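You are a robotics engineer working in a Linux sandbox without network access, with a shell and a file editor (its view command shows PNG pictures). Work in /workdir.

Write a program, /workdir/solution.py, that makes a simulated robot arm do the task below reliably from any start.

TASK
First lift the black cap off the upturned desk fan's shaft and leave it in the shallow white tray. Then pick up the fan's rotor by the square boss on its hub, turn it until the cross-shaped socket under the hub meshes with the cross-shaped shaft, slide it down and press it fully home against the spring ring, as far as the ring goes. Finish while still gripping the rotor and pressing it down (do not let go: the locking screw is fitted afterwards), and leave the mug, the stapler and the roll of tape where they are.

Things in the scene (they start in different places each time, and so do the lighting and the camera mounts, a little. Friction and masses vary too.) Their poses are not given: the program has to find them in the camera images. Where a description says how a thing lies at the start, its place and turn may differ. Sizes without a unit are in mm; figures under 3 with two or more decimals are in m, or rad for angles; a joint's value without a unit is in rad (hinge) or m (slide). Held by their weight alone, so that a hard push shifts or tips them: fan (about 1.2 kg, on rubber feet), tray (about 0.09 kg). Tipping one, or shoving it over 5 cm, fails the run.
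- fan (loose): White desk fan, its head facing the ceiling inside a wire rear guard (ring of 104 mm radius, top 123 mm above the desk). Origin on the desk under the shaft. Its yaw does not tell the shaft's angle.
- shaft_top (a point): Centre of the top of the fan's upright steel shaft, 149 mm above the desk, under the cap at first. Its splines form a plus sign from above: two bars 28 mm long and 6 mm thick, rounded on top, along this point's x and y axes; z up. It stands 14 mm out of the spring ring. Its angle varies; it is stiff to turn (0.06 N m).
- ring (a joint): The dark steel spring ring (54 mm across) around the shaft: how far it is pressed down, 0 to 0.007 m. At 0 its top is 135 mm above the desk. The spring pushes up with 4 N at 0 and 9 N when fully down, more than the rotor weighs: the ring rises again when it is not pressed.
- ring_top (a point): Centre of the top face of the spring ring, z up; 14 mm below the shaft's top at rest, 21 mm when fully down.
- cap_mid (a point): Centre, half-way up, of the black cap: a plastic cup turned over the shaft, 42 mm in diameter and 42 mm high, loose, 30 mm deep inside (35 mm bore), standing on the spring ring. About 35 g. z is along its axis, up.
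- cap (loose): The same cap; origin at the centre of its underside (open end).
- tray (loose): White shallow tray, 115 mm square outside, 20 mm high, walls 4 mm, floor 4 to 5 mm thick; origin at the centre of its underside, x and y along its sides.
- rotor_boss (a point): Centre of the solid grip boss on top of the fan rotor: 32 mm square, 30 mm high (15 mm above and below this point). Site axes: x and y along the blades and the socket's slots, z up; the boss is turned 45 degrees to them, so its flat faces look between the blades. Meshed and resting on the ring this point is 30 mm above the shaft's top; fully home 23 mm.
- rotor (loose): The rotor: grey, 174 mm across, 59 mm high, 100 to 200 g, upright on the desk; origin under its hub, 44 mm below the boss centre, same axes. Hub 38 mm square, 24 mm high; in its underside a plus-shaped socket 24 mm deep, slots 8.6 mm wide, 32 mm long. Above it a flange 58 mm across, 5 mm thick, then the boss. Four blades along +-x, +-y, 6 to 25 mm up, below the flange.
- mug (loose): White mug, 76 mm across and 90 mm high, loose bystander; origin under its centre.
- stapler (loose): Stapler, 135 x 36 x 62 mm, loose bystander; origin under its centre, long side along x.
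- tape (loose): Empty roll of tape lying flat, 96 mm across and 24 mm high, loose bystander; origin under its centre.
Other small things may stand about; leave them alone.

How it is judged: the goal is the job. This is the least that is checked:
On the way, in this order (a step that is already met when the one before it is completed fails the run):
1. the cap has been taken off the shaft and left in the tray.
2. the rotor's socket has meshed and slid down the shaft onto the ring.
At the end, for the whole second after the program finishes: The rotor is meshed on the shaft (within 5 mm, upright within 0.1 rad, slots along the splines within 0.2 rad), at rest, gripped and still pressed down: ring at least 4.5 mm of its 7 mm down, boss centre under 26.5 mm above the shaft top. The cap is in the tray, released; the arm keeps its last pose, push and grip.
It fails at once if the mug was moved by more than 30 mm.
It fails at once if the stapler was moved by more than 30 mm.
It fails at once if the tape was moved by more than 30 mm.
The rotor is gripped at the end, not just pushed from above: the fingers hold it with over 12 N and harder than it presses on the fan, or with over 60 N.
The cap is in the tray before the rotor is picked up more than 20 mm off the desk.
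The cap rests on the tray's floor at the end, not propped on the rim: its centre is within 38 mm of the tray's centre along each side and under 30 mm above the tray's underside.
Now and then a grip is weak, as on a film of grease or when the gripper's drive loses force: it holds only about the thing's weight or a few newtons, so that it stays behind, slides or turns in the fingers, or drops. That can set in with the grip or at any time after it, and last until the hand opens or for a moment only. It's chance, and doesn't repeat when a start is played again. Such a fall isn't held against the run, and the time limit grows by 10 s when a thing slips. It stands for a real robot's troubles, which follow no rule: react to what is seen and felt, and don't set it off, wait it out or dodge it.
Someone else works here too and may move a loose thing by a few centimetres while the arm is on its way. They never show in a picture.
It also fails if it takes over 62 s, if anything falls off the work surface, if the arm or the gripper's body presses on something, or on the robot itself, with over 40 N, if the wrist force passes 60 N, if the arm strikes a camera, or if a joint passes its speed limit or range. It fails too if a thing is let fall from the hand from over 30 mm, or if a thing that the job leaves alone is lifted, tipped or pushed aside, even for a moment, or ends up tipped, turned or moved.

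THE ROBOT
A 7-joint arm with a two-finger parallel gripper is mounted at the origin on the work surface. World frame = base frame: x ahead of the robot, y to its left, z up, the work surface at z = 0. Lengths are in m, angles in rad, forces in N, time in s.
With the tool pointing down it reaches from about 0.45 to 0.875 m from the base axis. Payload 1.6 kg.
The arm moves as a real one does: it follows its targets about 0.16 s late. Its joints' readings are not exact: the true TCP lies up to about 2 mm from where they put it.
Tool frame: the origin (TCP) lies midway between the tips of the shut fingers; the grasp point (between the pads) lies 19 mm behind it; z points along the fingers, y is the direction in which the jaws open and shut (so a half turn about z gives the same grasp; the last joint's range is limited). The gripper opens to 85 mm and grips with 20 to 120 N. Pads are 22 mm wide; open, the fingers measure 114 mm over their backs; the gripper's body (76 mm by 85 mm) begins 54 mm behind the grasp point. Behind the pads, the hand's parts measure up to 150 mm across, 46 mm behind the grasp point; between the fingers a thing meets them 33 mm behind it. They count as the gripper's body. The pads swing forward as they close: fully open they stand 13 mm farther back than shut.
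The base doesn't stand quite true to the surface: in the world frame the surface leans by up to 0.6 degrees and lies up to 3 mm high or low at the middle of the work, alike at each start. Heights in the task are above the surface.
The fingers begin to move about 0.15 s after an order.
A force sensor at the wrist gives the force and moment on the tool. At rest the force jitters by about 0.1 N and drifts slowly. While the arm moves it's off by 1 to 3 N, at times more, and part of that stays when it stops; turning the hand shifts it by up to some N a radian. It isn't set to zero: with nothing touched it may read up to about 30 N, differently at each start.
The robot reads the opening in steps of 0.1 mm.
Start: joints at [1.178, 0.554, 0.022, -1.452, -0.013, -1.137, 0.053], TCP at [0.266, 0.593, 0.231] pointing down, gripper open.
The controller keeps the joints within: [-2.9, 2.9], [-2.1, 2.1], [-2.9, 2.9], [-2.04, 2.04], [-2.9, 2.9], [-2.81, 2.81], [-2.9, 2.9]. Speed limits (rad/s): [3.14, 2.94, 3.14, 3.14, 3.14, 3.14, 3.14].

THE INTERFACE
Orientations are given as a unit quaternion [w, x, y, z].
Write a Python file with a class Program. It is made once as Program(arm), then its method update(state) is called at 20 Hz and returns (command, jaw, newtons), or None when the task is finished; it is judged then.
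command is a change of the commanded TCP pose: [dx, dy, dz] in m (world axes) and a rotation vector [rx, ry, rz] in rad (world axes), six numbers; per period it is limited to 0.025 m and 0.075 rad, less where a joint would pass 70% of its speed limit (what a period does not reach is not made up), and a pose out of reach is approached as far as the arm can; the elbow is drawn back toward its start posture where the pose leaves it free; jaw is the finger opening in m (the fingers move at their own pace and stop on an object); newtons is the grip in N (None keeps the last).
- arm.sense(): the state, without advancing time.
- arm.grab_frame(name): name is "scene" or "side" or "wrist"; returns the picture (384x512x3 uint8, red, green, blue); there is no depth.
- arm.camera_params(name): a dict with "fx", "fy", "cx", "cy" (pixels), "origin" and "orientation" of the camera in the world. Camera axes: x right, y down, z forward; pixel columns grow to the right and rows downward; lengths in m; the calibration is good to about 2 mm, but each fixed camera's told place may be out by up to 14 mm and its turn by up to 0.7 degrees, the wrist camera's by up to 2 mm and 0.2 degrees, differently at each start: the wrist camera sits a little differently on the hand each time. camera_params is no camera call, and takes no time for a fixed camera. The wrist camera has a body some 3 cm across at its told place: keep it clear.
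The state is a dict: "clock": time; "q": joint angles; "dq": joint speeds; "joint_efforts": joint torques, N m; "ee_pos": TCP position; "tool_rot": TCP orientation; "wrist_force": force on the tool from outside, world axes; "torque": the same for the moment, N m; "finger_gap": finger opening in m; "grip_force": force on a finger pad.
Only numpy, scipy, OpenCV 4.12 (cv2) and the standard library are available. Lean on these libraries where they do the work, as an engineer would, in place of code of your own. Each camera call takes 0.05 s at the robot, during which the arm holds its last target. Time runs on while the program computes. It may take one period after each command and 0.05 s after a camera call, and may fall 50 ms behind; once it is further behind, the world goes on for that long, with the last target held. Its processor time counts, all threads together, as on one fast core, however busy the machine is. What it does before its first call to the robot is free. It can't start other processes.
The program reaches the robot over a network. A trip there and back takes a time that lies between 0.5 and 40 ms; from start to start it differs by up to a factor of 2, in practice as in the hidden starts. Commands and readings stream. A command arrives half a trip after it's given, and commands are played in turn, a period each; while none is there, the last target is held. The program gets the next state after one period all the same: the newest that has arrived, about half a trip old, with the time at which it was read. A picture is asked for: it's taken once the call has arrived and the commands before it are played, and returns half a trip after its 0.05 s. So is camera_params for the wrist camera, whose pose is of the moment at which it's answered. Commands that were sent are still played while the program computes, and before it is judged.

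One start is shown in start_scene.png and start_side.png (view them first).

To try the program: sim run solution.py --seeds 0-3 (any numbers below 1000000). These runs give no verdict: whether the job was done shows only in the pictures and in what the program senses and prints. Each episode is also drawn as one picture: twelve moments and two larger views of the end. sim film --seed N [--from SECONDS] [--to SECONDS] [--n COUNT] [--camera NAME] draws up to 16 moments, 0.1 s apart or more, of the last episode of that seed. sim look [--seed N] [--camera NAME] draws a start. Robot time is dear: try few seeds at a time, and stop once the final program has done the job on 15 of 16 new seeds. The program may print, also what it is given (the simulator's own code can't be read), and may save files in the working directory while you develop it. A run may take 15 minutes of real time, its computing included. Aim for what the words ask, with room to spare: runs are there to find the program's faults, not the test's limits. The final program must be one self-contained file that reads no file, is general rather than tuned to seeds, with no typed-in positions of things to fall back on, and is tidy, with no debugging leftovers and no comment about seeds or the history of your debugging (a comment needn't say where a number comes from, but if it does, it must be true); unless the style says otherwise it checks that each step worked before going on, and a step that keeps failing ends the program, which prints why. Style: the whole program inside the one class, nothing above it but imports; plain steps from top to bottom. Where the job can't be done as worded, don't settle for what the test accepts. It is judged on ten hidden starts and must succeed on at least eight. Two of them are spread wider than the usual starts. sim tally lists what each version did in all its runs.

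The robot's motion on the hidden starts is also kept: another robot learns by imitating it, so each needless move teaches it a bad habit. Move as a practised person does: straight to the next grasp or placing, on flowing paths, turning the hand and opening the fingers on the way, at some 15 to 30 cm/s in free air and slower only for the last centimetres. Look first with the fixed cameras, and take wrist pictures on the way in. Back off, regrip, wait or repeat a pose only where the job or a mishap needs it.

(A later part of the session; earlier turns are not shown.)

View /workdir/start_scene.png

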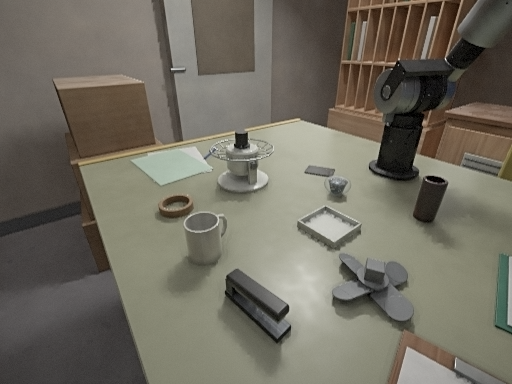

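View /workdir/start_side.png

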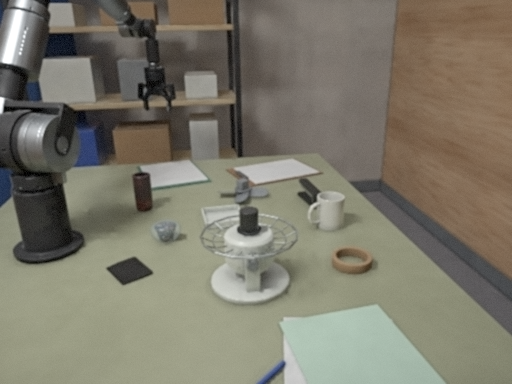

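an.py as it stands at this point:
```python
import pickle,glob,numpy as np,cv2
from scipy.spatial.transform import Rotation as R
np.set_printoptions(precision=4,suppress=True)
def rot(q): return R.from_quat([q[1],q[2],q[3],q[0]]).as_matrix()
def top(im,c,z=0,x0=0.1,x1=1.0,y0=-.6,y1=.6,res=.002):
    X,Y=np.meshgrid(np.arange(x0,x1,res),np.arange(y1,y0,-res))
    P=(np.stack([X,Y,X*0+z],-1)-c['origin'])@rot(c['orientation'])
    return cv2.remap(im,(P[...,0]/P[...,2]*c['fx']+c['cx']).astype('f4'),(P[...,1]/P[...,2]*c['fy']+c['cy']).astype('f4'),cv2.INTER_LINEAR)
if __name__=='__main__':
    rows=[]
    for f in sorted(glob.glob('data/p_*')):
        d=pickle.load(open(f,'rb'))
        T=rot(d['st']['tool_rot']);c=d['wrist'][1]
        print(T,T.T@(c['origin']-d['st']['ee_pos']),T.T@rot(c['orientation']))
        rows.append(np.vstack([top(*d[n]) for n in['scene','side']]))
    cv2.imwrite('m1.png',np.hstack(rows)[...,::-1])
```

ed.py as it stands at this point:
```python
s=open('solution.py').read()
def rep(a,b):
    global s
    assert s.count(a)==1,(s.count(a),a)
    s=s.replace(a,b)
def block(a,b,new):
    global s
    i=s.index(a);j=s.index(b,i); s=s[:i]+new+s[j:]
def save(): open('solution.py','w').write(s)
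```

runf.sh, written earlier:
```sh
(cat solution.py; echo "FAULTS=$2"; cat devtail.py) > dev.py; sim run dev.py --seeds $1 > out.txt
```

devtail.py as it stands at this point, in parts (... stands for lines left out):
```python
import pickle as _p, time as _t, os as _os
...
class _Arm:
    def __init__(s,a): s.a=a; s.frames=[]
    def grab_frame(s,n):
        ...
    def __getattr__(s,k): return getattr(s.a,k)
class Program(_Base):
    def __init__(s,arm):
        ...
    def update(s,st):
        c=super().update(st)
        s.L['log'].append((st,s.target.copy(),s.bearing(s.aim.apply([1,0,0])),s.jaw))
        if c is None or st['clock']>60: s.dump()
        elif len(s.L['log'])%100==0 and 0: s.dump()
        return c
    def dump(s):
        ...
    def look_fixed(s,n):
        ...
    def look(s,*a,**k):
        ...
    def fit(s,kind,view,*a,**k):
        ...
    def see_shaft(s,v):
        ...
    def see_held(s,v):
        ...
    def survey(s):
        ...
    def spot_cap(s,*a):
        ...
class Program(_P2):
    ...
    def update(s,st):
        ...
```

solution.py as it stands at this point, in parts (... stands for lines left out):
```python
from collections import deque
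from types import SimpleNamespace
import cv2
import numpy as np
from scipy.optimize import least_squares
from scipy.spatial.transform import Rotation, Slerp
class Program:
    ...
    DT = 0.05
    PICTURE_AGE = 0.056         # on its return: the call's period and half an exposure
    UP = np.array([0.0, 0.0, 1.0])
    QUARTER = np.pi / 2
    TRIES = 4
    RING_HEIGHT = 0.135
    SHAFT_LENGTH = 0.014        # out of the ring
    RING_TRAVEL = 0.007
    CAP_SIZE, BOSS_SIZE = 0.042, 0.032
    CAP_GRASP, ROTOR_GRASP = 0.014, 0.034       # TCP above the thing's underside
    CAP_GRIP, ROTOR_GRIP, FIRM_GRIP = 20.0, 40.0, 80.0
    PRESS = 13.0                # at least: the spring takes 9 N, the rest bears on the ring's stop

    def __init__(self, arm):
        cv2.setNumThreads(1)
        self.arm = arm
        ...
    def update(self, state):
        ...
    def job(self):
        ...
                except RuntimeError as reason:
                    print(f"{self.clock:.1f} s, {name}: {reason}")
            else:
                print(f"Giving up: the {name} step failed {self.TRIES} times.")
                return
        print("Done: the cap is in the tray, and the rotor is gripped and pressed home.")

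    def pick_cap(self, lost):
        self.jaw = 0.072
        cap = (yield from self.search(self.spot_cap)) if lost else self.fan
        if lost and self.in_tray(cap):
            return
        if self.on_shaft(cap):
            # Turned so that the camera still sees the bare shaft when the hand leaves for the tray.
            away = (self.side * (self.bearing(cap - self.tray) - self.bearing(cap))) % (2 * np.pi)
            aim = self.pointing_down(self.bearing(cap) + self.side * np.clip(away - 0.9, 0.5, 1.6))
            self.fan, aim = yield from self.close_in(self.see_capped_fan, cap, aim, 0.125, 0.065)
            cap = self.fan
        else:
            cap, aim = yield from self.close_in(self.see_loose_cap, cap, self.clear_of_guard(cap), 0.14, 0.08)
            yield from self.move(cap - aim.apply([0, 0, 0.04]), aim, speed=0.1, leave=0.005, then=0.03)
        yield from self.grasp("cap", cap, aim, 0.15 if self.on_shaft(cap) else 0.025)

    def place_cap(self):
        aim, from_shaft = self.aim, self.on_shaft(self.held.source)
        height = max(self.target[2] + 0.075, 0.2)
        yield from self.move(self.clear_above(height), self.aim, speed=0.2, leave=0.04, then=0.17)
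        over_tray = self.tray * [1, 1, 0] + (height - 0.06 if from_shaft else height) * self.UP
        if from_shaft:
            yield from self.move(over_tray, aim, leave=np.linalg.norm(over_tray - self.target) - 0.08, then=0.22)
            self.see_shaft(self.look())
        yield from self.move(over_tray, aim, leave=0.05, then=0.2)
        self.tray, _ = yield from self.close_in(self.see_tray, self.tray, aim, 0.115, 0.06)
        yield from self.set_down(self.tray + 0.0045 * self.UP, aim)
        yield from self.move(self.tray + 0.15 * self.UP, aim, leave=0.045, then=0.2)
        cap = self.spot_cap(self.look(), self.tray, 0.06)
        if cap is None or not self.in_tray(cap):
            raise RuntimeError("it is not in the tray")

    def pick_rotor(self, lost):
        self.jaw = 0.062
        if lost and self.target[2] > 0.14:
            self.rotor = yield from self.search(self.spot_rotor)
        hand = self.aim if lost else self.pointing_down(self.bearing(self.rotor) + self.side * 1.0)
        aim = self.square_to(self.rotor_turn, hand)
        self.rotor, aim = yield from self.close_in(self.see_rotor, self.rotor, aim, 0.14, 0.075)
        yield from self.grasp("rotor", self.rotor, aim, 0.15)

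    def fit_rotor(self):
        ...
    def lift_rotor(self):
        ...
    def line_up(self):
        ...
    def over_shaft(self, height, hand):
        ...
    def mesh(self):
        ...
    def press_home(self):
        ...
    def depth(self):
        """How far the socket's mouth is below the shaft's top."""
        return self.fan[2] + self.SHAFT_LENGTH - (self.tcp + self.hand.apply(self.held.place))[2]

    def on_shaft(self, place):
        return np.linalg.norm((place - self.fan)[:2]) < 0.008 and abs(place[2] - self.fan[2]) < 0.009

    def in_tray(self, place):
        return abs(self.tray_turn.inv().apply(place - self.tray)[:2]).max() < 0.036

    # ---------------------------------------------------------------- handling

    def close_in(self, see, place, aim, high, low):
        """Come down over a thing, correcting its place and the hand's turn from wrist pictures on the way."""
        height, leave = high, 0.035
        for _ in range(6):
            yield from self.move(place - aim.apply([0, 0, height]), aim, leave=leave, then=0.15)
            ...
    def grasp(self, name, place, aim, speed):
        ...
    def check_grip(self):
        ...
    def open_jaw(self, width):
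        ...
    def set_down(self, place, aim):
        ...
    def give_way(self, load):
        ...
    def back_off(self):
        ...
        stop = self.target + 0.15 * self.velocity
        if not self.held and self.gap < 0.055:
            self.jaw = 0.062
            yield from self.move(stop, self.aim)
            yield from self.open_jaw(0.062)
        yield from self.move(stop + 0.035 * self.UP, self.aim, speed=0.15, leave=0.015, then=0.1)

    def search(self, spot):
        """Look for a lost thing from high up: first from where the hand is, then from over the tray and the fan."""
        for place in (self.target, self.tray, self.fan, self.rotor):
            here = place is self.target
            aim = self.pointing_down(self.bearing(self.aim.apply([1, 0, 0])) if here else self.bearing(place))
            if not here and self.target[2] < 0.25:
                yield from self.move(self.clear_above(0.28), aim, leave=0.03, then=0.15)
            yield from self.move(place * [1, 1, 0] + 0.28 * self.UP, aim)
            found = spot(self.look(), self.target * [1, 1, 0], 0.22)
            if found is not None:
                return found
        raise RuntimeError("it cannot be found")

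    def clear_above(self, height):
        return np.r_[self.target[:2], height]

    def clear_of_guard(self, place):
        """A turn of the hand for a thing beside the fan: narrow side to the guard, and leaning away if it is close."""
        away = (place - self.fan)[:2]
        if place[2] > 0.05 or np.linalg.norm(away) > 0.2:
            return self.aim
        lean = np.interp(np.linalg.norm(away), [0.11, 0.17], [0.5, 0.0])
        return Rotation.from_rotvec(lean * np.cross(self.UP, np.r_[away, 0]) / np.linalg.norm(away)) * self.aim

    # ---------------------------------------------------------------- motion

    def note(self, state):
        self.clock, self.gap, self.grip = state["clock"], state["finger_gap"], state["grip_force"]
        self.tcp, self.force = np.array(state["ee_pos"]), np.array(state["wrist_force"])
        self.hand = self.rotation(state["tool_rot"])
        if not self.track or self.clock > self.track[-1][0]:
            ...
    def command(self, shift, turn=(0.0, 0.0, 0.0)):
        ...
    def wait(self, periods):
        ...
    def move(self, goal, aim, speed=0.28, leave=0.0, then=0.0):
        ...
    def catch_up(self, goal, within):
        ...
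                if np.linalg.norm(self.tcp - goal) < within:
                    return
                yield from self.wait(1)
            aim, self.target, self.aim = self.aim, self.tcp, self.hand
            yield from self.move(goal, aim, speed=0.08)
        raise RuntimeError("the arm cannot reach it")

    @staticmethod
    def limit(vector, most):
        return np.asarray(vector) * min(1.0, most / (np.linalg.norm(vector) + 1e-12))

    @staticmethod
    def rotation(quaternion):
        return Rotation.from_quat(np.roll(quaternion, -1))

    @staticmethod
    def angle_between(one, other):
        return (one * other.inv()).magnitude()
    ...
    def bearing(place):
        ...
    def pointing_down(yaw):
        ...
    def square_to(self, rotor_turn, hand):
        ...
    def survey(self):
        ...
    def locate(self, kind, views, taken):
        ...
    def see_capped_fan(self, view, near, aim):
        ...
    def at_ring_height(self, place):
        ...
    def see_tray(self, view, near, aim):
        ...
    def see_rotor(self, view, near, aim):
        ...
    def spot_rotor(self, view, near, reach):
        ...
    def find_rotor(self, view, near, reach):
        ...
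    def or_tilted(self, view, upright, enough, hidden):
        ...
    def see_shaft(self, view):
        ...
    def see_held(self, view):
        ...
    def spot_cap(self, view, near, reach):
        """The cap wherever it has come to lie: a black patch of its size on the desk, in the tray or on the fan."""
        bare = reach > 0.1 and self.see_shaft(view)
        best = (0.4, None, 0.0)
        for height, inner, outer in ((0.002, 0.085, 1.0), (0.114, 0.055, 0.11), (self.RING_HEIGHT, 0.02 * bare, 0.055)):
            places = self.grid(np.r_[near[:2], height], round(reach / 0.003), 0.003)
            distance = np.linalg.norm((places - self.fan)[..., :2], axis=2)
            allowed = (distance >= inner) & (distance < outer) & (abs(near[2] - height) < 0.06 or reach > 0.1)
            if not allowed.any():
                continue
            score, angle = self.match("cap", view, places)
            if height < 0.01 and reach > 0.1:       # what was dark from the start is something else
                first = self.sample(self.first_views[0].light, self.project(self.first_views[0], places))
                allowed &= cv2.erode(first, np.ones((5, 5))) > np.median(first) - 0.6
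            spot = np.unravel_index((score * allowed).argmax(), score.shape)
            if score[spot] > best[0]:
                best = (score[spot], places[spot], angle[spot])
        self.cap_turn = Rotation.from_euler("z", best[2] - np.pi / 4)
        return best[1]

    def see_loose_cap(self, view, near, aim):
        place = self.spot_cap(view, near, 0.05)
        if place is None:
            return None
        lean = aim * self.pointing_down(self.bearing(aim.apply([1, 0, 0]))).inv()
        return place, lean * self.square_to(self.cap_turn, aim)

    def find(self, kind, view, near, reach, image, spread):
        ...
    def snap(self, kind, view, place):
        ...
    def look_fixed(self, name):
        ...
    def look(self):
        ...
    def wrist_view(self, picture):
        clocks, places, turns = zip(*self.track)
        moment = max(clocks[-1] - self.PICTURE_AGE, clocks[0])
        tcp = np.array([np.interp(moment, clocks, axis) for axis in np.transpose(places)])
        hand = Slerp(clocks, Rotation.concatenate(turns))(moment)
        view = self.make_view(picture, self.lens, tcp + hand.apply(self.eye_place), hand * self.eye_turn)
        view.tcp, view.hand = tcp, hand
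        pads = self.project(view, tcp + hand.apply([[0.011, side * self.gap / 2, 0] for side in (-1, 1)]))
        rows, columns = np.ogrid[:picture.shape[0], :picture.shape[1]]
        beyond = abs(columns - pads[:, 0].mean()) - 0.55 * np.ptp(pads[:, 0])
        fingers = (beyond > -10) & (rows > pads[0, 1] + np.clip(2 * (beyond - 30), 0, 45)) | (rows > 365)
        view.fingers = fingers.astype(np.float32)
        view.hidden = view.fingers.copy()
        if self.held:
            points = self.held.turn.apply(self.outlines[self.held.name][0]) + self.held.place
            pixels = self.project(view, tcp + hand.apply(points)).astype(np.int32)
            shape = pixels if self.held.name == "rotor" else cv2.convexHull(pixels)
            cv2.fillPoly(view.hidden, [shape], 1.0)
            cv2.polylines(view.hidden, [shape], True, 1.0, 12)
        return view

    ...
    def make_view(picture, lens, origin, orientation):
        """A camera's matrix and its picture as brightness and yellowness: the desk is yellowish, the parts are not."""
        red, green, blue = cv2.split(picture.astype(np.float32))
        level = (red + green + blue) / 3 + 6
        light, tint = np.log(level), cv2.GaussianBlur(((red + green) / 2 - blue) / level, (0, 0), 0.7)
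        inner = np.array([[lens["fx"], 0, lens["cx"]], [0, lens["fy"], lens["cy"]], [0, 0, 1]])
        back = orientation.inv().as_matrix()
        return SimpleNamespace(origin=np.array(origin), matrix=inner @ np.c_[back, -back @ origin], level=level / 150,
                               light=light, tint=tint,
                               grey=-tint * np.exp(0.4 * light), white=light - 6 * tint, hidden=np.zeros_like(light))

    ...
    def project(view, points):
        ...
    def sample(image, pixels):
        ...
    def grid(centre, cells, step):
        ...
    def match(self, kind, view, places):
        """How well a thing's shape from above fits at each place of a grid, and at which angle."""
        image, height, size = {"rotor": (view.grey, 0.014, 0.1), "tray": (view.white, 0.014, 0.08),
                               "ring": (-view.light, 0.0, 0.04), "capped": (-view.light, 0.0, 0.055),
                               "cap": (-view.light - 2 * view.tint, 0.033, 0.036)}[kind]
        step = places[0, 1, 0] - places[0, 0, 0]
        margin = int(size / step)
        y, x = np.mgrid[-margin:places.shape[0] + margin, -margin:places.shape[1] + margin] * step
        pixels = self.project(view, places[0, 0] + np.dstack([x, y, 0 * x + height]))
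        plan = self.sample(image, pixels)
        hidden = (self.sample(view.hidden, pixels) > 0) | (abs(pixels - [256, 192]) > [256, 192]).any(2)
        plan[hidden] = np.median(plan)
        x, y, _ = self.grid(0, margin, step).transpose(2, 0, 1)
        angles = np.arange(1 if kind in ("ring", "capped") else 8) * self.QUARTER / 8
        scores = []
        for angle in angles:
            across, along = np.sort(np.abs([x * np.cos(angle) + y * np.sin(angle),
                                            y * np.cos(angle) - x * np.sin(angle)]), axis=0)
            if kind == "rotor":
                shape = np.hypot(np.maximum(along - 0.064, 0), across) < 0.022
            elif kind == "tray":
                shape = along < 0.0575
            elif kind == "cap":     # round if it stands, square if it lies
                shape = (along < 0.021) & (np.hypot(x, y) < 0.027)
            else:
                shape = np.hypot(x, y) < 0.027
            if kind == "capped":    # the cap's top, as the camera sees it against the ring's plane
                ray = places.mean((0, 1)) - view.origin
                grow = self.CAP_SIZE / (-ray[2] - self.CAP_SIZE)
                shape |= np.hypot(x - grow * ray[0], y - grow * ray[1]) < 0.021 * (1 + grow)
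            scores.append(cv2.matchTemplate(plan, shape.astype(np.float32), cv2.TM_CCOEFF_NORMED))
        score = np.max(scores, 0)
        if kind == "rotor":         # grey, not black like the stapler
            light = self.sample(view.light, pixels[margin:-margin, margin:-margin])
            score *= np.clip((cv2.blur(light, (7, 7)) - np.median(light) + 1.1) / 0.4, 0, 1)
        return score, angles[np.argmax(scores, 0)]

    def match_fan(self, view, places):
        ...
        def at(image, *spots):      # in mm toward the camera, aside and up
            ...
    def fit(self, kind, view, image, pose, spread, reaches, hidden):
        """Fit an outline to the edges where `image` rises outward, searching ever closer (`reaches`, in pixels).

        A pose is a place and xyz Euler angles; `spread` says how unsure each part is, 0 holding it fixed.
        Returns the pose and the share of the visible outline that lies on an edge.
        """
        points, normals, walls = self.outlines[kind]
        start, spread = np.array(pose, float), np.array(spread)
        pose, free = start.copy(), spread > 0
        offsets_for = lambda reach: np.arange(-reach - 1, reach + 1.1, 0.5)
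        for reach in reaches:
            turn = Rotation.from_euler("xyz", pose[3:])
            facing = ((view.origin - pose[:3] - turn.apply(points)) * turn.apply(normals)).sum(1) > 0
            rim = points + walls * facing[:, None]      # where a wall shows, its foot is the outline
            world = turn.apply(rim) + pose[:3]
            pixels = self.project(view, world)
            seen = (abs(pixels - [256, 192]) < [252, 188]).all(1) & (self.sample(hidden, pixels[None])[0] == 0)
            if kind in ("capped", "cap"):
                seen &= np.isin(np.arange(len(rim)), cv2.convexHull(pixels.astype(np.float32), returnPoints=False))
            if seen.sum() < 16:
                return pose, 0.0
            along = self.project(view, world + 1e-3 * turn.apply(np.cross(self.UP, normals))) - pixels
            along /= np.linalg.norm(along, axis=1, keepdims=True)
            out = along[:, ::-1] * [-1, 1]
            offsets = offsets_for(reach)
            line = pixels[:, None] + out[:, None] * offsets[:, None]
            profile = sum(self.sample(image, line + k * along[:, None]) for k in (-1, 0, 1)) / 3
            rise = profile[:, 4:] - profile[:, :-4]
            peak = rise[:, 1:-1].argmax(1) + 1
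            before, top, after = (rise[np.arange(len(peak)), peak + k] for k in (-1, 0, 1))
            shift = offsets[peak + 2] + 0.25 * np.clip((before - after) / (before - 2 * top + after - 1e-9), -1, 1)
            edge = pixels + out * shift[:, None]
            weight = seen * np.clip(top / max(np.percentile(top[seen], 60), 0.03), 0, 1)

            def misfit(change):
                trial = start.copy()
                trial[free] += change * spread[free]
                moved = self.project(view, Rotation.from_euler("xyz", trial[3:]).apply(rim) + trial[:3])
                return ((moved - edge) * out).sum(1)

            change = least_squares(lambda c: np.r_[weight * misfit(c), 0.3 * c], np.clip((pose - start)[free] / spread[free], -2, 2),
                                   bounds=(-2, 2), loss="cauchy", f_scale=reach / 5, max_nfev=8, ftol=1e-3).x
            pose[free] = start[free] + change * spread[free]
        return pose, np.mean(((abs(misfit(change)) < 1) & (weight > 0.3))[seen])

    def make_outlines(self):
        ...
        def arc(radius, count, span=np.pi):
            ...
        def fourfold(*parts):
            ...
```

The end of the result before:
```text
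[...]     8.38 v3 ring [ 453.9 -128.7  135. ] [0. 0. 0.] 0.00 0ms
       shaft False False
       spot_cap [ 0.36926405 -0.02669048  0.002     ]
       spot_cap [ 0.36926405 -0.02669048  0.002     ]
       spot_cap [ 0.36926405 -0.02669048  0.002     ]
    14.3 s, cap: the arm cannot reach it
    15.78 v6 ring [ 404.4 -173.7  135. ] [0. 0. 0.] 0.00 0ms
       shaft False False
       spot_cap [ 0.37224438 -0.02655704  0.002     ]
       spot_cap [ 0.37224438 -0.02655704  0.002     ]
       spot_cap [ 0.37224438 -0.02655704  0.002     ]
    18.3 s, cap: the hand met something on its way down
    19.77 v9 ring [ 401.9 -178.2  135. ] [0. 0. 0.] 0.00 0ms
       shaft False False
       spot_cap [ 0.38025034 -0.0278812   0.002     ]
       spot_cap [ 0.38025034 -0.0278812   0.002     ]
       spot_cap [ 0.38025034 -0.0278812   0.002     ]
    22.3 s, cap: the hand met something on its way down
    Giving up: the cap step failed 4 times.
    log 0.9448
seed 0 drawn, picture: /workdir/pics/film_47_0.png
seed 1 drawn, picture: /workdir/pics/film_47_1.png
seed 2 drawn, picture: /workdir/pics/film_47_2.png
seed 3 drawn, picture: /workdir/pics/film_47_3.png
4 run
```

```bash
cd /workdir; python3 - <<'E'
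import subprocess,cv2,numpy as np
o=[]
for k,i in(('0.9325','[2,3,7,8]'),('0.9430','[3,5,12,14]'),('0.9448','[3,5,6,8]')):
    subprocess.run(['python3','show.py',k,i]); o.append(cv2.imread('m1.png'))
cv2.imwrite('m1.png',np.vstack(o))
from an import *
for k,a,b in(('0.9430',20.4,23.2),('0.9448',9.5,14.4)):
  L=pickle.load(open(f'data/run_{k}.pkl','rb'))
  for st,p,y,j in L['log'][::4]:
    if a<st['clock']<b: print(round(st['clock'],2),p,st['ee_pos'],st['q'].round(2))
E
```

View /workdir/m1.png

```text
20.5 [0.4213 0.0113 0.0664] [0.4219 0.0133 0.0895] [ 0.54  0.59 -0.6  -2.04  0.53 -0.67 -2.74]
20.7 [0.4207 0.0111 0.04  ] [0.4226 0.0123 0.0679] [ 0.56  0.66 -0.64 -2.04  0.65 -0.65 -2.86]
20.9 [0.4205 0.0111 0.0316] [0.425  0.0127 0.0436] [ 0.53  0.71 -0.61 -2.04  0.7  -0.61 -2.89]
21.1 [0.4205 0.0111 0.0316] [0.4272 0.0125 0.0352] [ 0.51  0.72 -0.59 -2.04  0.71 -0.6  -2.9 ]
21.3 [0.4205 0.0111 0.0316] [0.4277 0.0125 0.0345] [ 0.51  0.72 -0.58 -2.04  0.71 -0.59 -2.9 ]
21.5 [0.4224 0.0115 0.0322] [0.4275 0.0126 0.0339] [ 0.51  0.72 -0.58 -2.04  0.71 -0.59 -2.9 ]
21.7 [0.4205 0.0111 0.0316] [0.4271 0.0124 0.0331] [ 0.51  0.72 -0.58 -2.04  0.71 -0.59 -2.9 ]
21.9 [0.4205 0.0111 0.0316] [0.4267 0.0125 0.0328] [ 0.51  0.72 -0.58 -2.04  0.71 -0.59 -2.9 ]
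22.1 [0.4205 0.0111 0.0316] [0.4266 0.0123 0.0328] [ 0.51  0.72 -0.58 -2.04  0.71 -0.59 -2.9 ]
22.3 [0.4205 0.0111 0.0316] [0.4264 0.012  0.033 ] [ 0.51  0.72 -0.59 -2.04  0.71 -0.6  -2.9 ]
22.5 [0.4205 0.0111 0.0316] [0.4263 0.0118 0.0332] [ 0.51  0.72 -0.59 -2.04  0.71 -0.6  -2.9 ]
22.7 [0.4205 0.0111 0.0316] [0.4263 0.012  0.0332] [ 0.51  0.72 -0.59 -2.04  0.71 -0.6  -2.9 ]
22.9 [0.4219 0.0113 0.032 ] [0.4264 0.0122 0.0333] [ 0.51  0.72 -0.59 -2.04  0.71 -0.6  -2.9 ]
23.1 [0.4205 0.0111 0.0383] [0.4264 0.0124 0.0335] [ 0.51  0.72 -0.59 -2.04  0.71 -0.6  -2.9 ]
9.65 [ 0.3707 -0.0243  0.0943] [ 0.3717 -0.0157  0.1367] [ 0.78  0.74 -1.1  -2.04  0.85 -0.94  0.25]
9.85 [ 0.3686 -0.0265  0.0781] [ 0.3627 -0.024   0.1097] [ 0.77  1.13 -1.39 -2.04  1.2  -1.25  0.07]
10.12 [ 0.3689 -0.0264  0.0601] [ 0.3684 -0.0278  0.0917] [ 0.74  1.33 -1.51 -2.04  1.34 -1.41  0.13]
10.32 [ 0.3691 -0.0263  0.0458] [ 0.3748 -0.0256  0.0802] [ 0.73  1.35 -1.5  -2.04  1.39 -1.42  0.17]
10.52 [ 0.3692 -0.0264  0.0408] [ 0.3764 -0.0257  0.0655] [ 0.72  1.39 -1.49 -2.04  1.42 -1.43  0.18]
10.72 [ 0.3692 -0.0264  0.0358] [ 0.3775 -0.0262  0.0598] [ 0.72  1.4  -1.48 -2.04  1.43 -1.43  0.19]
10.92 [ 0.3692 -0.0264  0.0308] [ 0.3783 -0.0256  0.0549] [ 0.72  1.41 -1.48 -2.04  1.44 -1.43  0.19]
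11.12 [ 0.3692 -0.0265  0.0258] [ 0.3789 -0.0261  0.0498] [ 0.71  1.42 -1.47 -2.04  1.45 -1.43  0.19]
11.32 [ 0.3692 -0.0265  0.0208] [ 0.3795 -0.0263  0.0448] [ 0.71  1.43 -1.47 -2.04  1.46 -1.42  0.18]
11.52 [ 0.3692 -0.0266  0.0164] [ 0.3801 -0.0264  0.0399] [ 0.71  1.44 -1.46 -2.04  1.47 -1.42  0.18]
11.72 [ 0.3692 -0.0266  0.016 ] [ 0.3804 -0.0265  0.0357] [ 0.71  1.44 -1.46 -2.04  1.48 -1.42  0.18]
11.92 [ 0.3692 -0.0266  0.016 ] [ 0.3806 -0.0265  0.0351] [ 0.71  1.45 -1.46 -2.04  1.48 -1.42  0.18]
12.12 [ 0.3795 -0.0265  0.0331] [ 0.3806 -0.0265  0.0351] [ 0.71  1.45 -1.46 -2.04  1.48 -1.42  0.18]
12.32 [ 0.3713 -0.0265  0.0194] [ 0.3825 -0.0263  0.0321] [ 0.71  1.46 -1.46 -2.04  1.5  -1.43  0.19]
12.52 [ 0.3692 -0.0266  0.016 ] [ 0.3854 -0.0279  0.0222] [ 0.71  1.48 -1.45 -2.04  1.53 -1.43  0.23]
12.72 [ 0.3692 -0.0266  0.016 ] [ 0.3864 -0.029   0.0179] [ 0.71  1.49 -1.45 -2.04  1.54 -1.42  0.25]
12.92 [ 0.3692 -0.0266  0.016 ] [ 0.3873 -0.0282  0.018 ] [ 0.71  1.49 -1.45 -2.04  1.54 -1.42  0.25]
13.12 [ 0.3812 -0.0275  0.0173] [ 0.3874 -0.0279  0.018 ] [ 0.71  1.48 -1.44 -2.04  1.54 -1.42  0.25]
13.32 [ 0.3698 -0.0266  0.0161] [ 0.3876 -0.0273  0.0177] [ 0.71  1.49 -1.45 -2.04  1.54 -1.42  0.25]
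13.52 [ 0.3692 -0.0266  0.016 ] [ 0.3871 -0.0274  0.0175] [ 0.71  1.49 -1.45 -2.04  1.54 -1.42  0.25]
13.72 [ 0.3692 -0.0266  0.016 ] [ 0.3876 -0.0275  0.0178] [ 0.71  1.49 -1.45 -2.04  1.54 -1.42  0.25]
13.92 [ 0.3852 -0.0274  0.0175] [ 0.3874 -0.0275  0.0177] [ 0.71  1.49 -1.44 -2.04  1.54 -1.41  0.25]
14.12 [ 0.3708 -0.0266  0.0161] [ 0.3871 -0.0271  0.0176] [ 0.71  1.49 -1.45 -2.04  1.54 -1.42  0.25]
14.32 [ 0.3692 -0.0266  0.0227] [ 0.3868 -0.0273  0.0175] [ 0.71  1.49 -1.45 -2.04  1.54 -1.42  0.25]
```

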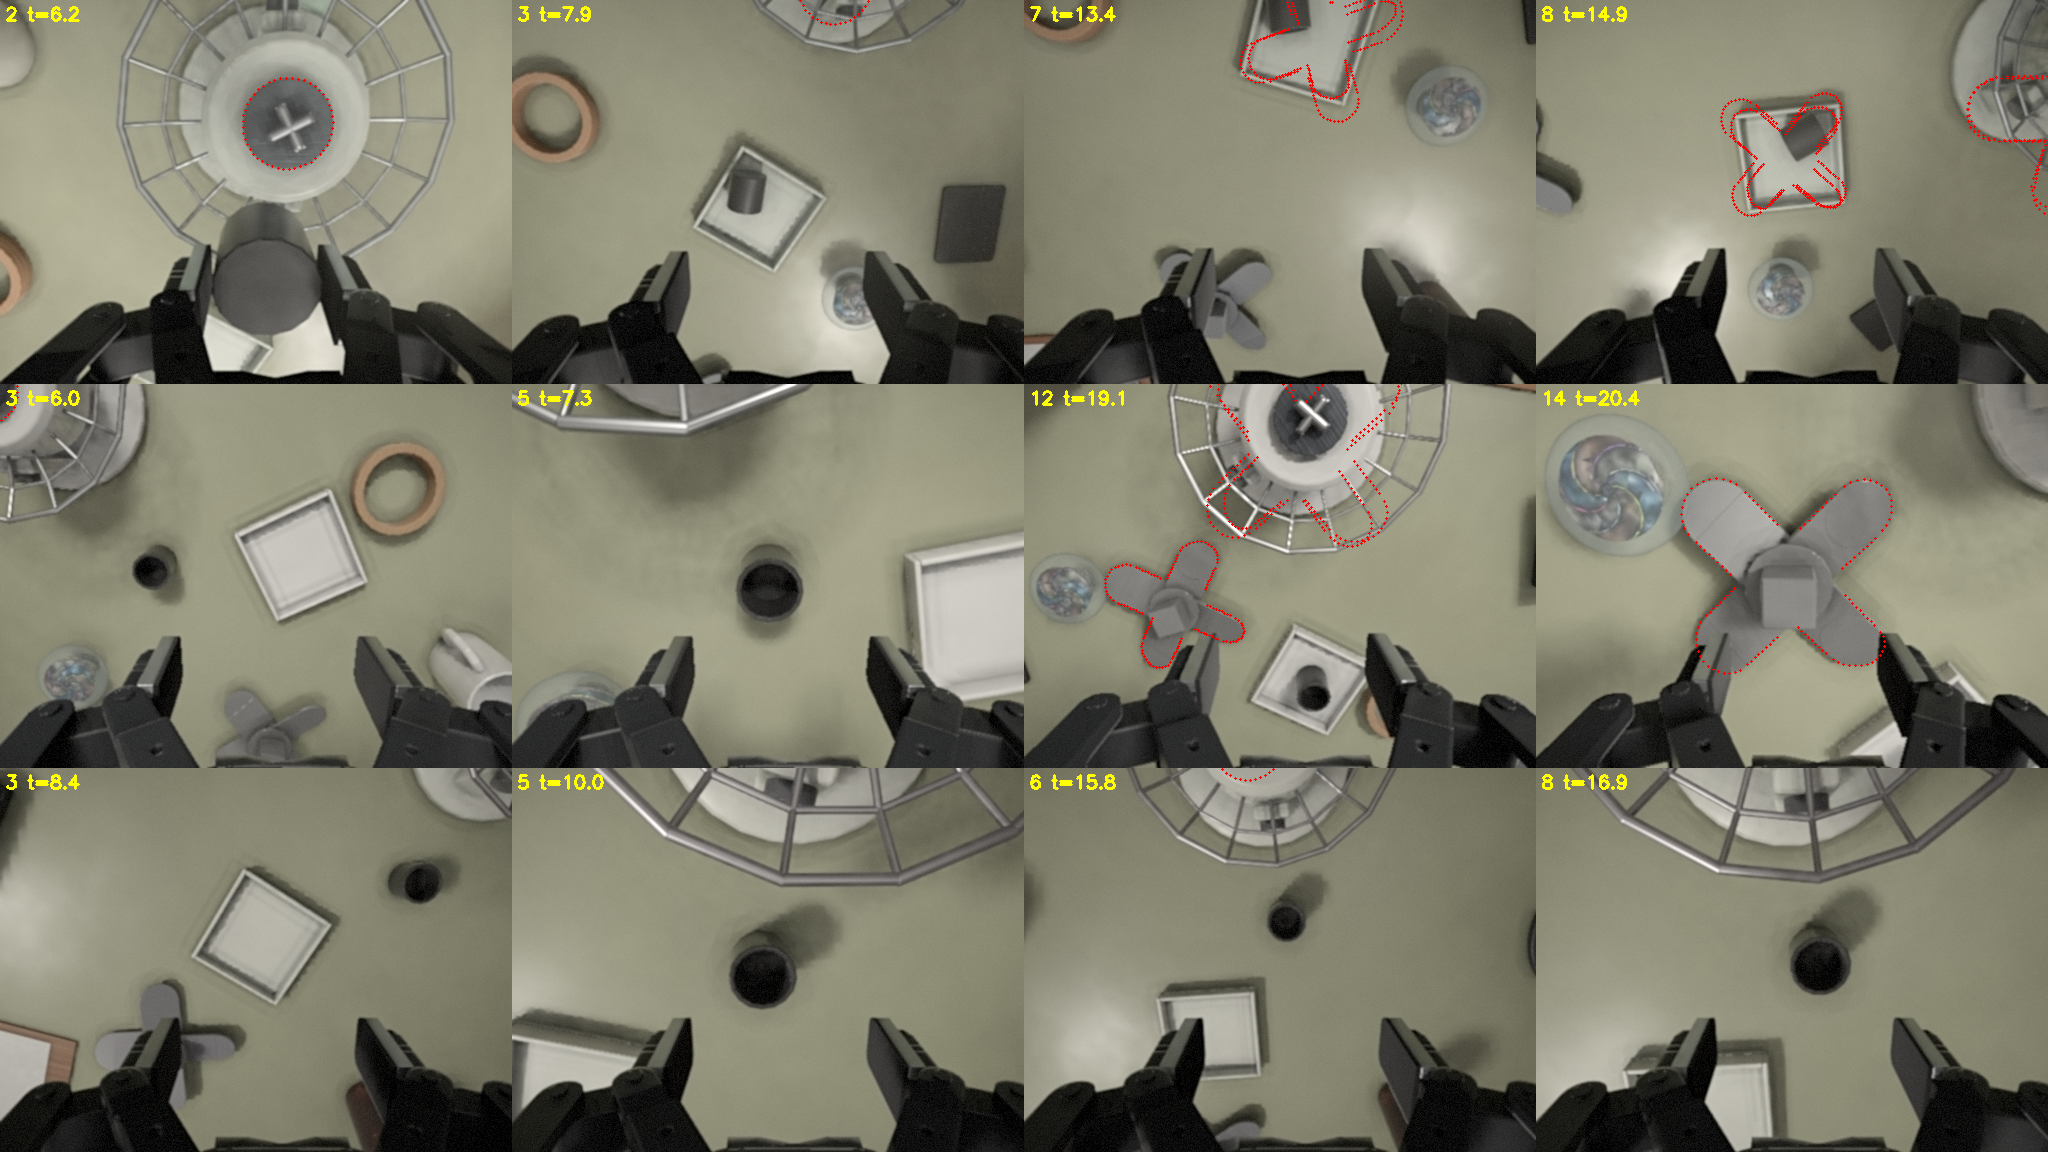

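```bash
cd /workdir; python3 - <<'E'
from ed import *
block("    def pick_cap","    def place_cap",'''    def pick_cap(self, lost):
        self.jaw = 0.072
        cap = (yield from self.search(self.spot_cap, [self.target, self.tray, self.fan])) if lost else self.fan
        if self.off_tray_centre(cap) < 0.024:
            return
        if self.on_shaft(cap):
            # Turned so that the camera still sees the bare shaft when the hand leaves for the tray.
            away = (self.side * (self.bearing(cap - self.tray) - self.bearing(cap))) % (2 * np.pi)
            aim = self.pointing_down(self.bearing(cap) + self.side * np.clip(away - 0.9, 0.5, 1.6))
            self.fan, aim = yield from self.close_in(self.see_capped_fan, cap, aim, 0.125, 0.065)
            yield from self.grasp("cap", self.fan, aim, 0.15)
        else:
            cap, aim = yield from self.close_in(self.see_loose_cap, cap, self.aim_at_loose_cap(cap), 0.15, 0.08)
            yield from self.move(cap - aim.apply([0, 0, 0.035]), aim, speed=0.1, leave=0.005, then=0.03)
            yield from self.grasp("cap", cap, aim, 0.025)

''')
rep("aim, from_shaft = self.aim, self.on_shaft(self.held.source)","aim, from_shaft = self.within_wrist_range(self.aim, self.tray, 1.8), self.on_shaft(self.held.source)")
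rep("        yield from self.set_down(self.tray + 0.0045 * self.UP, aim)\n","""        outward = np.clip(0.43 / np.hypot(*self.tray[:2]) - 1, 0, 0.035) * self.tray * [1, 1, 0]    # easier to reach
        yield from self.set_down(self.tray + outward + self.TRAY_FLOOR * self.UP, aim)
""")
rep("    RING_TRAVEL = 0.007\n","    RING_TRAVEL = 0.007\n    TRAY_FLOOR = 0.0045\n")
rep("if cap is None or not self.in_tray(cap):","if cap is None or self.off_tray_centre(cap) > 0.034:")
block("    def in_tray","    # ---------------------------------------------------------------- handling",'''    def off_tray_centre(self, place):
        return abs(self.tray_turn.inv().apply(place - self.tray)[:2]).max()

''')
block("        if lost and self.target[2] > 0.14:","        self.rotor, aim = yield from self.close_in(self.see_rotor",'''        hand = self.aim if lost else self.pointing_down(self.bearing(self.rotor) + self.side)
        if lost and (self.target[2] > 0.2 or np.linalg.norm((self.target - self.rotor)[:2]) > 0.04):
            guess, _ = self.locate("rotor", [self.look_fixed("scene"), self.look_fixed("side")], [self.fan])
            near_fan = np.linalg.norm((self.target - self.fan)[:2]) < 0.15
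            places = [self.fan, guess, self.tray] if near_fan else [guess, self.tray, self.fan]
            self.rotor = yield from self.search(self.spot_rotor, places)
        if not self.on_shaft(self.rotor):
            hand = self.within_wrist_range(hand, self.rotor, 1.0)
        aim = self.square_to(self.rotor_turn, hand)
''')
block("    def search(self","    def clear_above",'''    def search(self, spot, places):
        """Look for a lost thing from high over each of these places in turn."""
        for place in places:
            aim = self.within_wrist_range(self.pointing_down(self.heading(self.aim)), place, 1.8)
            if self.target[2] < 0.2:
                yield from self.move(self.clear_above(0.27), aim, leave=0.05, then=0.2)
            yield from self.move(np.r_[place[:2], 0.27], aim)
            found = spot(self.look(), place * [1, 1, 0], 0.21)
            if found is not None:
                return found
        raise RuntimeError("it cannot be found")

''')
block("    def clear_of_guard","    # ---------------------------------------------------------------- motion",'''    def within_wrist_range(self, hand, place, most):
        """The hand turned back to at most this angle from the arm's plane; near the base the last joint has less room."""
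        angle = (self.heading(hand) - self.bearing(place) + np.pi) % (2 * np.pi) - np.pi
        room = most - np.interp(np.hypot(*place[:2]), [0.42, 0.49], [1.0, 0.0])
        return Rotation.from_euler("z", np.clip(angle, -most, room) - angle) * hand

    def aim_at_loose_cap(self, cap):
        """Square to the cap or, beside the guard or the base, leaning away from them with the hand's narrow side."""
        from_fan, from_base = (cap - self.fan) * [1, 1, 0], cap * [1, 1, 0]
        lean = (self.limit(1e3 * from_fan, np.interp(np.linalg.norm(from_fan), [0.11, 0.2], [0.5, 0.0])) * (cap[2] < 0.05)
                + self.limit(1e3 * from_base, np.interp(np.linalg.norm(from_base), [0.3, 0.44], [0.55, 0.0])))
        if not lean.any():
            return self.square_to(self.cap_turn, self.within_wrist_range(self.aim, cap, 1.0))
        yaw = self.bearing(lean if lean @ from_base > 0 else -lean)
        return Rotation.from_rotvec(np.cross(self.UP, lean)) * self.pointing_down(yaw)

''')
block("        place = self.spot_cap(view, near, 0.05)","    def find(",'''        place = self.spot_cap(view, near, 0.05)
        return None if place is None else (place, self.aim_at_loose_cap(place))

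''')
rep('''    @staticmethod
    def pointing_down''','''    def heading(self, hand):
        return self.bearing(hand.apply([1, 0, 0]))

    @staticmethod
    def pointing_down''')
rep("bare = reach > 0.1 and self.see_shaft(view)","bare = self.shaft_turn is not None or self.see_shaft(view)")
rep("((0.002, 0.085, 1.0),","((0.0, 0.085, 1.0),")
rep("        view.fingers = fingers.astype(np.float32)\n","        view.fingers = cv2.copyMakeBorder(fingers[3:-3, 3:-3].astype(np.float32), 3, 3, 3, 3, cv2.BORDER_CONSTANT, value=1)\n")
rep("seen = (abs(pixels - [256, 192]) < [252, 188]).all(1) & (self.sample(hidden, pixels[None])[0] == 0)","seen = self.sample(hidden, pixels[None])[0] == 0")
rep('''        hidden = (self.sample(view.hidden, pixels) > 0) | (abs(pixels - [256, 192]) > [256, 192]).any(2)
        plan[hidden] = np.median(plan)
''','''        plan[self.sample(view.hidden, pixels) > 0] = np.median(plan)
''')
rep("white=light - 6 * tint, hidden=np.zeros_like(light))","white=light - 6 * tint,\n                               hidden=np.pad(np.zeros_like(light)[1:-1, 1:-1], 1, constant_values=1))")
rep('''        return None if place is None else (place, self.aim_at_loose_cap(place))''','''        if place is None:
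            return None
        place = place + self.TRAY_FLOOR * self.UP * (self.off_tray_centre(place) < 0.1)
        return place, self.aim_at_loose_cap(place)''')
rep('''        bare = self.shaft_turn is not None or self.see_shaft(view)''','''        bare = self.shaft_turn is not None or (reach > 0.1 and self.see_shaft(view))''')
save()
E
sed -i "s/s.bearing(s.aim.apply(\[1,0,0\]))/s.heading(s.aim)/" devtail.py
bash runf.sh 2-5 "{'0.9415':dict(cap=(.3,.3),rotor=(2.3,.3)),'0.9364':dict(cap=(.45,.3),rotor=(3.2,.4)),'0.9430':dict(cap=(.8,.3),rotor=(1.4,.3)),'0.9448':dict(cap=(1.2,.3),rotor=(4.2,.4))}"; cat out.txt
```

```text
seed 2: ran (29.37 s, 0.18 s of it while the program computed)
  peaks (forces smoothed over 0.04 s; joint_speed as a share of its limit): {'wrist_N': 30.25, 'joint_speed': 0.35}; upsets: ['tray was moved 19 mm at 4.7 s']
  printed:
    rough [0.478 0.27  0.135] [0.586 0.024 0.   ] [ 0.478 -0.198  0.   ]
    1.70 v0 capped [464.8 247.  132.5] [0. 0. 0.] 0.95 21ms
    2.16 v1 capped [464.  249.  133.5] [0. 0. 0.] 0.98 16ms
    4.08 v2 ring [464.2 247.7 132.3] [0. 0. 0.] 0.81 23ms
       shaft True -0.226
    4.6 s, cap: it slipped out of the fingers
       spot_cap [0.4635106  0.05512454 0.        ]
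       spot_cap [0.4605106  0.05512454 0.        ]
       spot_cap [0.4635106  0.05512454 0.        ]
    11.03 v6 cap [572.5  27.  153.4] [-0.001 -0.002 -0.   ] 1.00 28ms
       held [ 0.5 -0.6 18.8] [ 0.041  0.    -0.999]
    11.03 v6 tray [613.  -14.3  -2.8] [ 0.     0.    -0.046] 0.97 23ms
    11.50 v7 cap [597.6   2.3  74.8] [-0.     0.001  0.   ] 1.00 20ms
       held [ 0.5 -0.6 18.9] [ 0.041  0.    -0.999]
    11.50 v7 tray [613.7 -15.1  -4.9] [ 0.     0.    -0.043] 1.00 27ms
       spot_cap [ 0.61365531 -0.01808118  0.        ]
    14.32 v9 rotor [ 462.9 -222.8   -4.8] [0.   0.   0.12] 0.69 39ms
    14.78 v10 rotor [ 463.7 -221.4   -3.7] [0.    0.    0.118] 0.75 24ms
    16.40 v11 rotor [ 462.4 -221.4   70.9] [0.002 0.    0.11 ] 0.76 23ms
       held [-0.8 -0.8 35.3] [-0. -0. -1.]
    17.8 s, rotor: it slipped out of the fingers
    19.55 v12 rotor [469.9 245.8   8. ] [0.    0.    0.896] 0.12 43ms
    19.55 v12 rotor [463.6 243.3  31.4] [0.133 0.456 1.019] 0.23 59ms
    19.55 v12 rotor [445.1 248.5 124.3] [0.    0.    1.152] 0.10 27ms
    19.55 v12 rotor [444.2 245.1 115.1] [-0.061 -0.02   1.149] 0.31 59ms
    20.95 v13 rotor [420.    9.8  -1.4] [ 0.    0.   -0.01] 0.94 24ms
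    20.95 v13 rotor [410.2 192.6 135.1] [0.    0.    0.864] 0.04 33ms
    20.95 v13 rotor [399.6 177.1 119.6] [-0.218  0.519  1.126] 0.17 51ms
    21.62 v14 rotor [419.7  10.6  -2.6] [ 0.     0.    -0.013] 0.95 31ms
    22.07 v15 rotor [419.6  11.4  -1.5] [ 0.     0.    -0.012] 0.91 31ms
    23.64 v16 rotor [418.2  11.6  59. ] [-0.     0.001 -0.019] 0.72 35ms
       held [-0.6 -1.  36. ] [-0.  0. -1.]
    25.00 v17 rotor [496.2 193.1 205.8] [0.    0.    1.217] 0.63 20ms
       held [-0.2 -1.1 35.5] [-0.  0. -1.]
    25.00 v17 ring [465.2 248.9 132.7] [0. 0. 0.] 0.96 19ms
       shaft True -0.225
    28.02 v18 rotor [466.  248.8 129.5] [-0.003 -0.002  1.344] 0.43 32ms
    28.02 v18 rotor [466.  248.7 129.7] [-0.025 -0.004  1.348] 0.48 59ms
       held [-0.4 -1.2 35.5] [ 0.  0. -1.]
    Done: the cap is in the tray, and the rotor is gripped and pressed home.
    log 0.9430
seed 3: ran (25.78 s, 0.05 s of it while the program computed)
  peaks (forces smoothed over 0.04 s; joint_speed as a share of its limit): {'wrist_N': 21.98, 'joint_speed': 0.42}; upsets: ['tray was moved 25 mm at 2.0 s']
  printed:
    rough [ 0.394 -0.198  0.135] [0.484 0.102 0.   ] [0.49  0.294 0.   ]
    3.55 v0 capped [ 394.1 -193.1  131.5] [0. 0. 0.] 0.86 32ms
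    4.01 v1 capped [ 393.8 -192.7  131.2] [0. 0. 0.] 0.70 27ms
    5.92 v2 ring [ 393.9 -193.7  130.6] [0. 0. 0.] 0.92 20ms
       shaft True 0.243
    6.8 s, cap: it slipped out of the fingers
       spot_cap [ 0.37225475 -0.02973145  0.        ]
       spot_cap [ 0.36925475 -0.02973145  0.        ]
       spot_cap [ 0.36625475 -0.02973145  0.        ]
    14.32 v6 cap [486.7 102.2 143.6] [-0.    -0.002  0.002] 1.00 36ms
       held [ 3.3 -0.9 18.5] [-0.296  0.    -0.955]
    14.32 v6 tray [463.6 120.   -1.5] [0.    0.    0.051] 1.00 35ms
    14.79 v7 cap [489.6 122.2  69.2] [-0.001 -0.003  0.002] 0.97 19ms
       held [ 3.2 -0.9 18.7] [-0.296  0.    -0.955]
    14.79 v7 tray [463.8 120.   -3. ] [0.    0.    0.054] 1.00 31ms
       spot_cap [0.46077576 0.1169656  0.        ]
    17.43 v9 rotor [485.1 302.8   4.3] [0.    0.    0.641] 0.74 31ms
    17.83 v10 rotor [484.7 302.2   3.4] [0.    0.    0.643] 0.70 28ms
    19.40 v11 rotor [484.1 303.   64.4] [-0.002  0.002 -0.939] 0.79 31ms
       held [-0.5 -1.2 35.4] [ 0.  0. -1.]
    21.62 v12 rotor [ 426.6 -134.3  200.5] [ 0.     0.001 -2.874] 0.74 35ms
       held [ 0.  -1.1 35.9] [ 0.  0. -1.]
    21.62 v12 ring [ 394.6 -193.9  130.3] [0. 0. 0.] 1.00 28ms
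       shaft True 0.236
    24.48 v13 rotor [ 393.9 -194.5  124.5] [-0.001  0.    -2.909] 0.57 19ms
       held [ 1.  -0.6 36.6] [ 0.  0. -1.]
    Done: the cap is in the tray, and the rotor is gripped and pressed home.
    log 0.9448
seed 4: ran (25.52 s, 0.12 s of it while the program computed)
  peaks (forces smoothed over 0.04 s; joint_speed as a share of its limit): {'wrist_N': 23.52, 'joint_speed': 0.28}
  printed:
    rough [0.592 0.24  0.135] [0.616 0.054 0.   ] [ 0.49 -0.3   0.  ]
    2.00 v0 capped [585.4 239.2 130.4] [0. 0. 0.] 0.93 19ms
    2.47 v1 capped [584.2 239.3 129.5] [0. 0. 0.] 0.98 31ms
    4.0 s, cap: it slipped out of the fingers
    5.08 v2 ring [584.1 240.1 132.9] [0. 0. 0.] 0.67 27ms
       shaft False False
       spot_cap [0.59059841 0.24402318 0.135     ]
    5.34 v3 capped [583.9 240.5 132.3] [0. 0. 0.] 1.00 27ms
    5.76 v4 capped [583.9 240.  131.6] [0. 0. 0.] 1.00 30ms
    7.72 v5 ring [584.4 241.8 134.4] [0. 0. 0.] 0.96 20ms
       shaft True -0.048
    8.28 v6 cap [610.5  82.1 148.5] [-0.    -0.003 -0.001] 1.00 26ms
       held [-1.4 -0.9 14.2] [ 0.  0. -1.]
    8.28 v6 tray [624.3  59.   -8. ] [0.    0.    0.138] 0.89 27ms
    8.75 v7 cap [618.8  60.   72.1] [-0.001 -0.    -0.   ] 1.00 23ms
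       held [-1.4 -1.  14.2] [ 0.  0. -1.]
    8.75 v7 tray [623.9  60.6  -5.1] [0.    0.    0.137] 1.00 39ms
       spot_cap [0.62993682 0.06363188 0.        ]
    12.23 v9 rotor [ 495.2 -287.2   -7.4] [0.    0.    0.542] 0.91 40ms
    12.74 v10 rotor [ 495.4 -286.8   -5.5] [0.    0.    0.544] 0.85 28ms
    14.31 v11 rotor [ 495.2 -285.7   70. ] [ 0.001  0.001 -1.03 ] 0.76 23ms
       held [-0.2 -1.3 34.8] [-0.  0. -1.]
    16.6 s, rotor: it slipped out of the fingers
    18.05 v12 rotor [631.2  61.   -8. ] [0.    0.    0.878] 0.20 39ms
    18.05 v12 rotor [619.3  50.8 -26.6] [ 0.096 -0.108  0.806] 0.28 76ms
    18.05 v12 rotor [530.9 203.4 126.4] [0.   0.   0.22] 0.34 35ms
    18.05 v12 rotor [532.8 205.7 121. ] [ 0.069 -0.163  0.209] 0.60 55ms
    18.58 v13 rotor [528.8 203.2 120.7] [0.    0.    0.206] 0.46 43ms
    18.58 v13 rotor [532.8 205.4 120.2] [ 0.067 -0.155  0.206] 0.61 55ms
    19.05 v14 rotor [527.6 205.3 112.7] [0.    0.    0.234] 0.33 32ms
    19.05 v14 rotor [532.9 206.1 120.2] [ 0.061 -0.161  0.208] 0.65 52ms
    21.17 v15 rotor [539.6 202.4 209.5] [ 0.031 -0.058  0.046] 0.70 27ms
       held [ 0.8 -1.  34.2] [-0.  0. -1.]
    21.17 v15 ring [584.8 240.8 132.6] [0. 0. 0.] 0.98 20ms
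       shaft True -0.037
    24.23 v16 rotor [584.7 241.  127.8] [ 0.001 -0.001 -0.047] 0.60 28ms
       held [ 0.4 -1.1 33. ] [-0.  0. -1.]
    Done: the cap is in the tray, and the rotor is gripped and pressed home.
    log 0.9415
seed 5: ran (32.0 s, 0.17 s of it while the program computed)
  peaks (forces smoothed over 0.04 s; joint_speed as a share of its limit): {'wrist_N': 12.78, 'joint_speed': 0.29}
  printed:
    rough [ 0.508 -0.306  0.135] [ 0.49  -0.036  0.   ] [0.574 0.258 0.   ]
    3.70 v0 capped [ 512.8 -300.7  127. ] [0. 0. 0.] 0.72 39ms
    4.17 v1 capped [ 512.2 -300.1  127. ] [0. 0. 0.] 0.94 39ms
    6.08 v2 ring [ 511.8 -299.7  128.4] [0. 0. 0.] 0.85 28ms
       shaft True 0.492
    6.2 s, cap: it slipped out of the fingers
       spot_cap [ 0.64510962 -0.12330976  0.        ]
       spot_cap [ 0.65110962 -0.11730976  0.        ]
       spot_cap [ 0.65410962 -0.11730976  0.        ]
    12.88 v6 cap [504.8 -40.9 152.7] [-0.001 -0.005  0.002] 0.23 27ms
       held [ 0.  0. 14.] [-0.  0. -1.]
    12.88 v6 tray [505.3 -28.6  -4.6] [0.    0.    0.015] 1.00 18ms
    13.35 v7 cap [498.8 -27.7  62.9] [-0.001 -0.002 -0.001] 0.18 47ms
       held [ 0.  0. 14.] [-0.  0. -1.]
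    13.35 v7 tray [505.3 -28.3  -5.2] [0.    0.    0.015] 1.00 27ms
       spot_cap [ 0.50529966 -0.02828406  0.        ]
    16.48 v9 rotor [575.9 256.6  -1. ] [0.    0.    0.542] 0.87 35ms
    16.93 v10 rotor [576.2 257.8   0.6] [0.    0.    0.542] 0.83 35ms
    18.45 v11 rotor [576.2 258.4  60.3] [-0.002  0.    -1.029] 0.77 19ms
       held [ 0.1 -0.8 36.4] [ 0.  0. -1.]
    20.82 v12 rotor [ 529.7 -232.5  199.4] [-0.     0.001 -2.641] 0.70 19ms
       held [ 0.3 -0.6 36.1] [ 0. -0. -1.]
    20.82 v12 ring [ 511.  -300.9  127.2] [0. 0. 0.] 1.00 23ms
       shaft True 0.483
    21.8 s, rotor: it slipped out of the fingers
    23.30 v13 rotor [ 674.4 -460.     6.2] [0.    0.    0.902] 0.14 36ms
    23.30 v13 rotor [ 676.1 -459.8   26.2] [-0.278  0.329  0.816] 0.18 60ms
    23.30 v13 rotor [ 511.5 -286.9  124.2] [0.    0.    0.761] 0.15 39ms
    23.30 v13 rotor [ 507.6 -285.   131.3] [ 0.312 -0.282  0.781] 0.24 67ms
    24.82 v14 rotor [512.3 -34.8  -8. ] [0.    0.    0.781] 0.18 24ms
    24.82 v14 rotor [505.2 -27.8 -39.5] [ 0.476 -0.026  0.847] 0.31 43ms
    24.82 v14 rotor [ 495.  -228.9  127.2] [0.    0.    0.393] 0.00 0ms
    24.82 v14 rotor [ 495.  -228.9  127.2] [0.    0.    0.393] 0.00 0ms
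    25.13 v15 rotor [496.7 -21.9  -8. ] [0.    0.    0.792] 0.14 39ms
    25.13 v15 rotor [510.2 -24.9 -48. ] [-0.038  0.249  0.792] 0.24 72ms
    25.13 v15 rotor [ 499.  -228.9  127.2] [0.    0.    0.393] 0.00 0ms
    25.13 v15 rotor [ 499.  -228.9  127.2] [0.    0.    0.393] 0.00 0ms
    25.1 s, rotor: it cannot be found
    26.12 v16 rotor [512.2 -34.3  -8. ] [0.    0.    0.785] 0.13 27ms
    26.12 v16 rotor [508.  -24.1 -48. ] [0.191 0.176 0.812] 0.31 55ms
    26.12 v16 rotor [ 491.  -228.9  127.2] [0.    0.    0.196] 0.00 0ms
    26.12 v16 rotor [ 491.  -228.9  127.2] [0.    0.    0.196] 0.00 0ms
    26.43 v17 rotor [497.  -22.2  -8. ] [0.   0.   0.79] 0.14 47ms
    26.43 v17 rotor [508.9 -24.6 -48. ] [-0.092  0.193  0.743] 0.28 71ms
    26.43 v17 rotor [ 503.  -228.9  127.2] [0.    0.    0.393] 0.00 0ms
    26.43 v17 rotor [ 503.  -228.9  127.2] [0.    0.    0.393] 0.00 0ms
    27.88 v18 rotor [ 677.8 -459.4    1.1] [0.    0.    0.901] 0.17 32ms
    27.88 v18 rotor [ 688.7 -460.2    3.6] [-0.307  0.307  0.809] 0.15 48ms
    27.88 v18 rotor [ 511.3 -287.3  119.2] [0.    0.    0.799] 0.19 36ms
    27.88 v18 rotor [ 510.4 -288.   133.5] [ 0.228 -0.316  0.715] 0.25 59ms
    27.9 s, rotor: it cannot be found
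    28.82 v19 rotor [ 678.7 -460.4   -0.2] [0.    0.    0.901] 0.15 31ms
    28.82 v19 rotor [ 688.9 -457.1    1.2] [-0.562  0.358  0.704] 0.14 43ms
    28.82 v19 rotor [ 509.3 -289.8  119.2] [0.    0.    0.822] 0.16 28ms
    28.82 v19 rotor [ 513.2 -290.6  131. ] [-0.167 -0.179  0.849] 0.26 56ms
    30.33 v20 rotor [496.8 -22.6  -8. ] [0.    0.    0.794] 0.10 36ms
    30.33 v20 rotor [509.4 -23.8 -47.9] [-0.027  0.261  0.789] 0.20 67ms
    30.33 v20 rotor [ 491.  -228.9  127.2] [0.    0.    0.196] 0.00 0ms
    30.33 v20 rotor [ 491.  -228.9  127.2] [0.    0.    0.196] 0.00 4ms
    30.64 v21 rotor [497.  -22.3  -8. ] [0.   0.   0.79] 0.12 43ms
    30.64 v21 rotor [509.9 -25.1 -48. ] [-0.047  0.237  0.781] 0.25 75ms
    30.64 v21 rotor [ 507.  -228.9  127.2] [0.    0.    0.589] 0.00 0ms
    30.64 v21 rotor [ 507.  -228.9  127.2] [0.    0.    0.589] 0.00 0ms
    30.6 s, rotor: it cannot be found
    Giving up: the rotor step failed 4 times.
    log 0.9364
seed 2 drawn, picture: /workdir/pics/film_51_2.png
seed 3 drawn, picture: /workdir/pics/film_51_3.png
seed 4 drawn, picture: /workdir/pics/film_51_4.png
seed 5 drawn, picture: /workdir/pics/film_51_5.png
4 run
```

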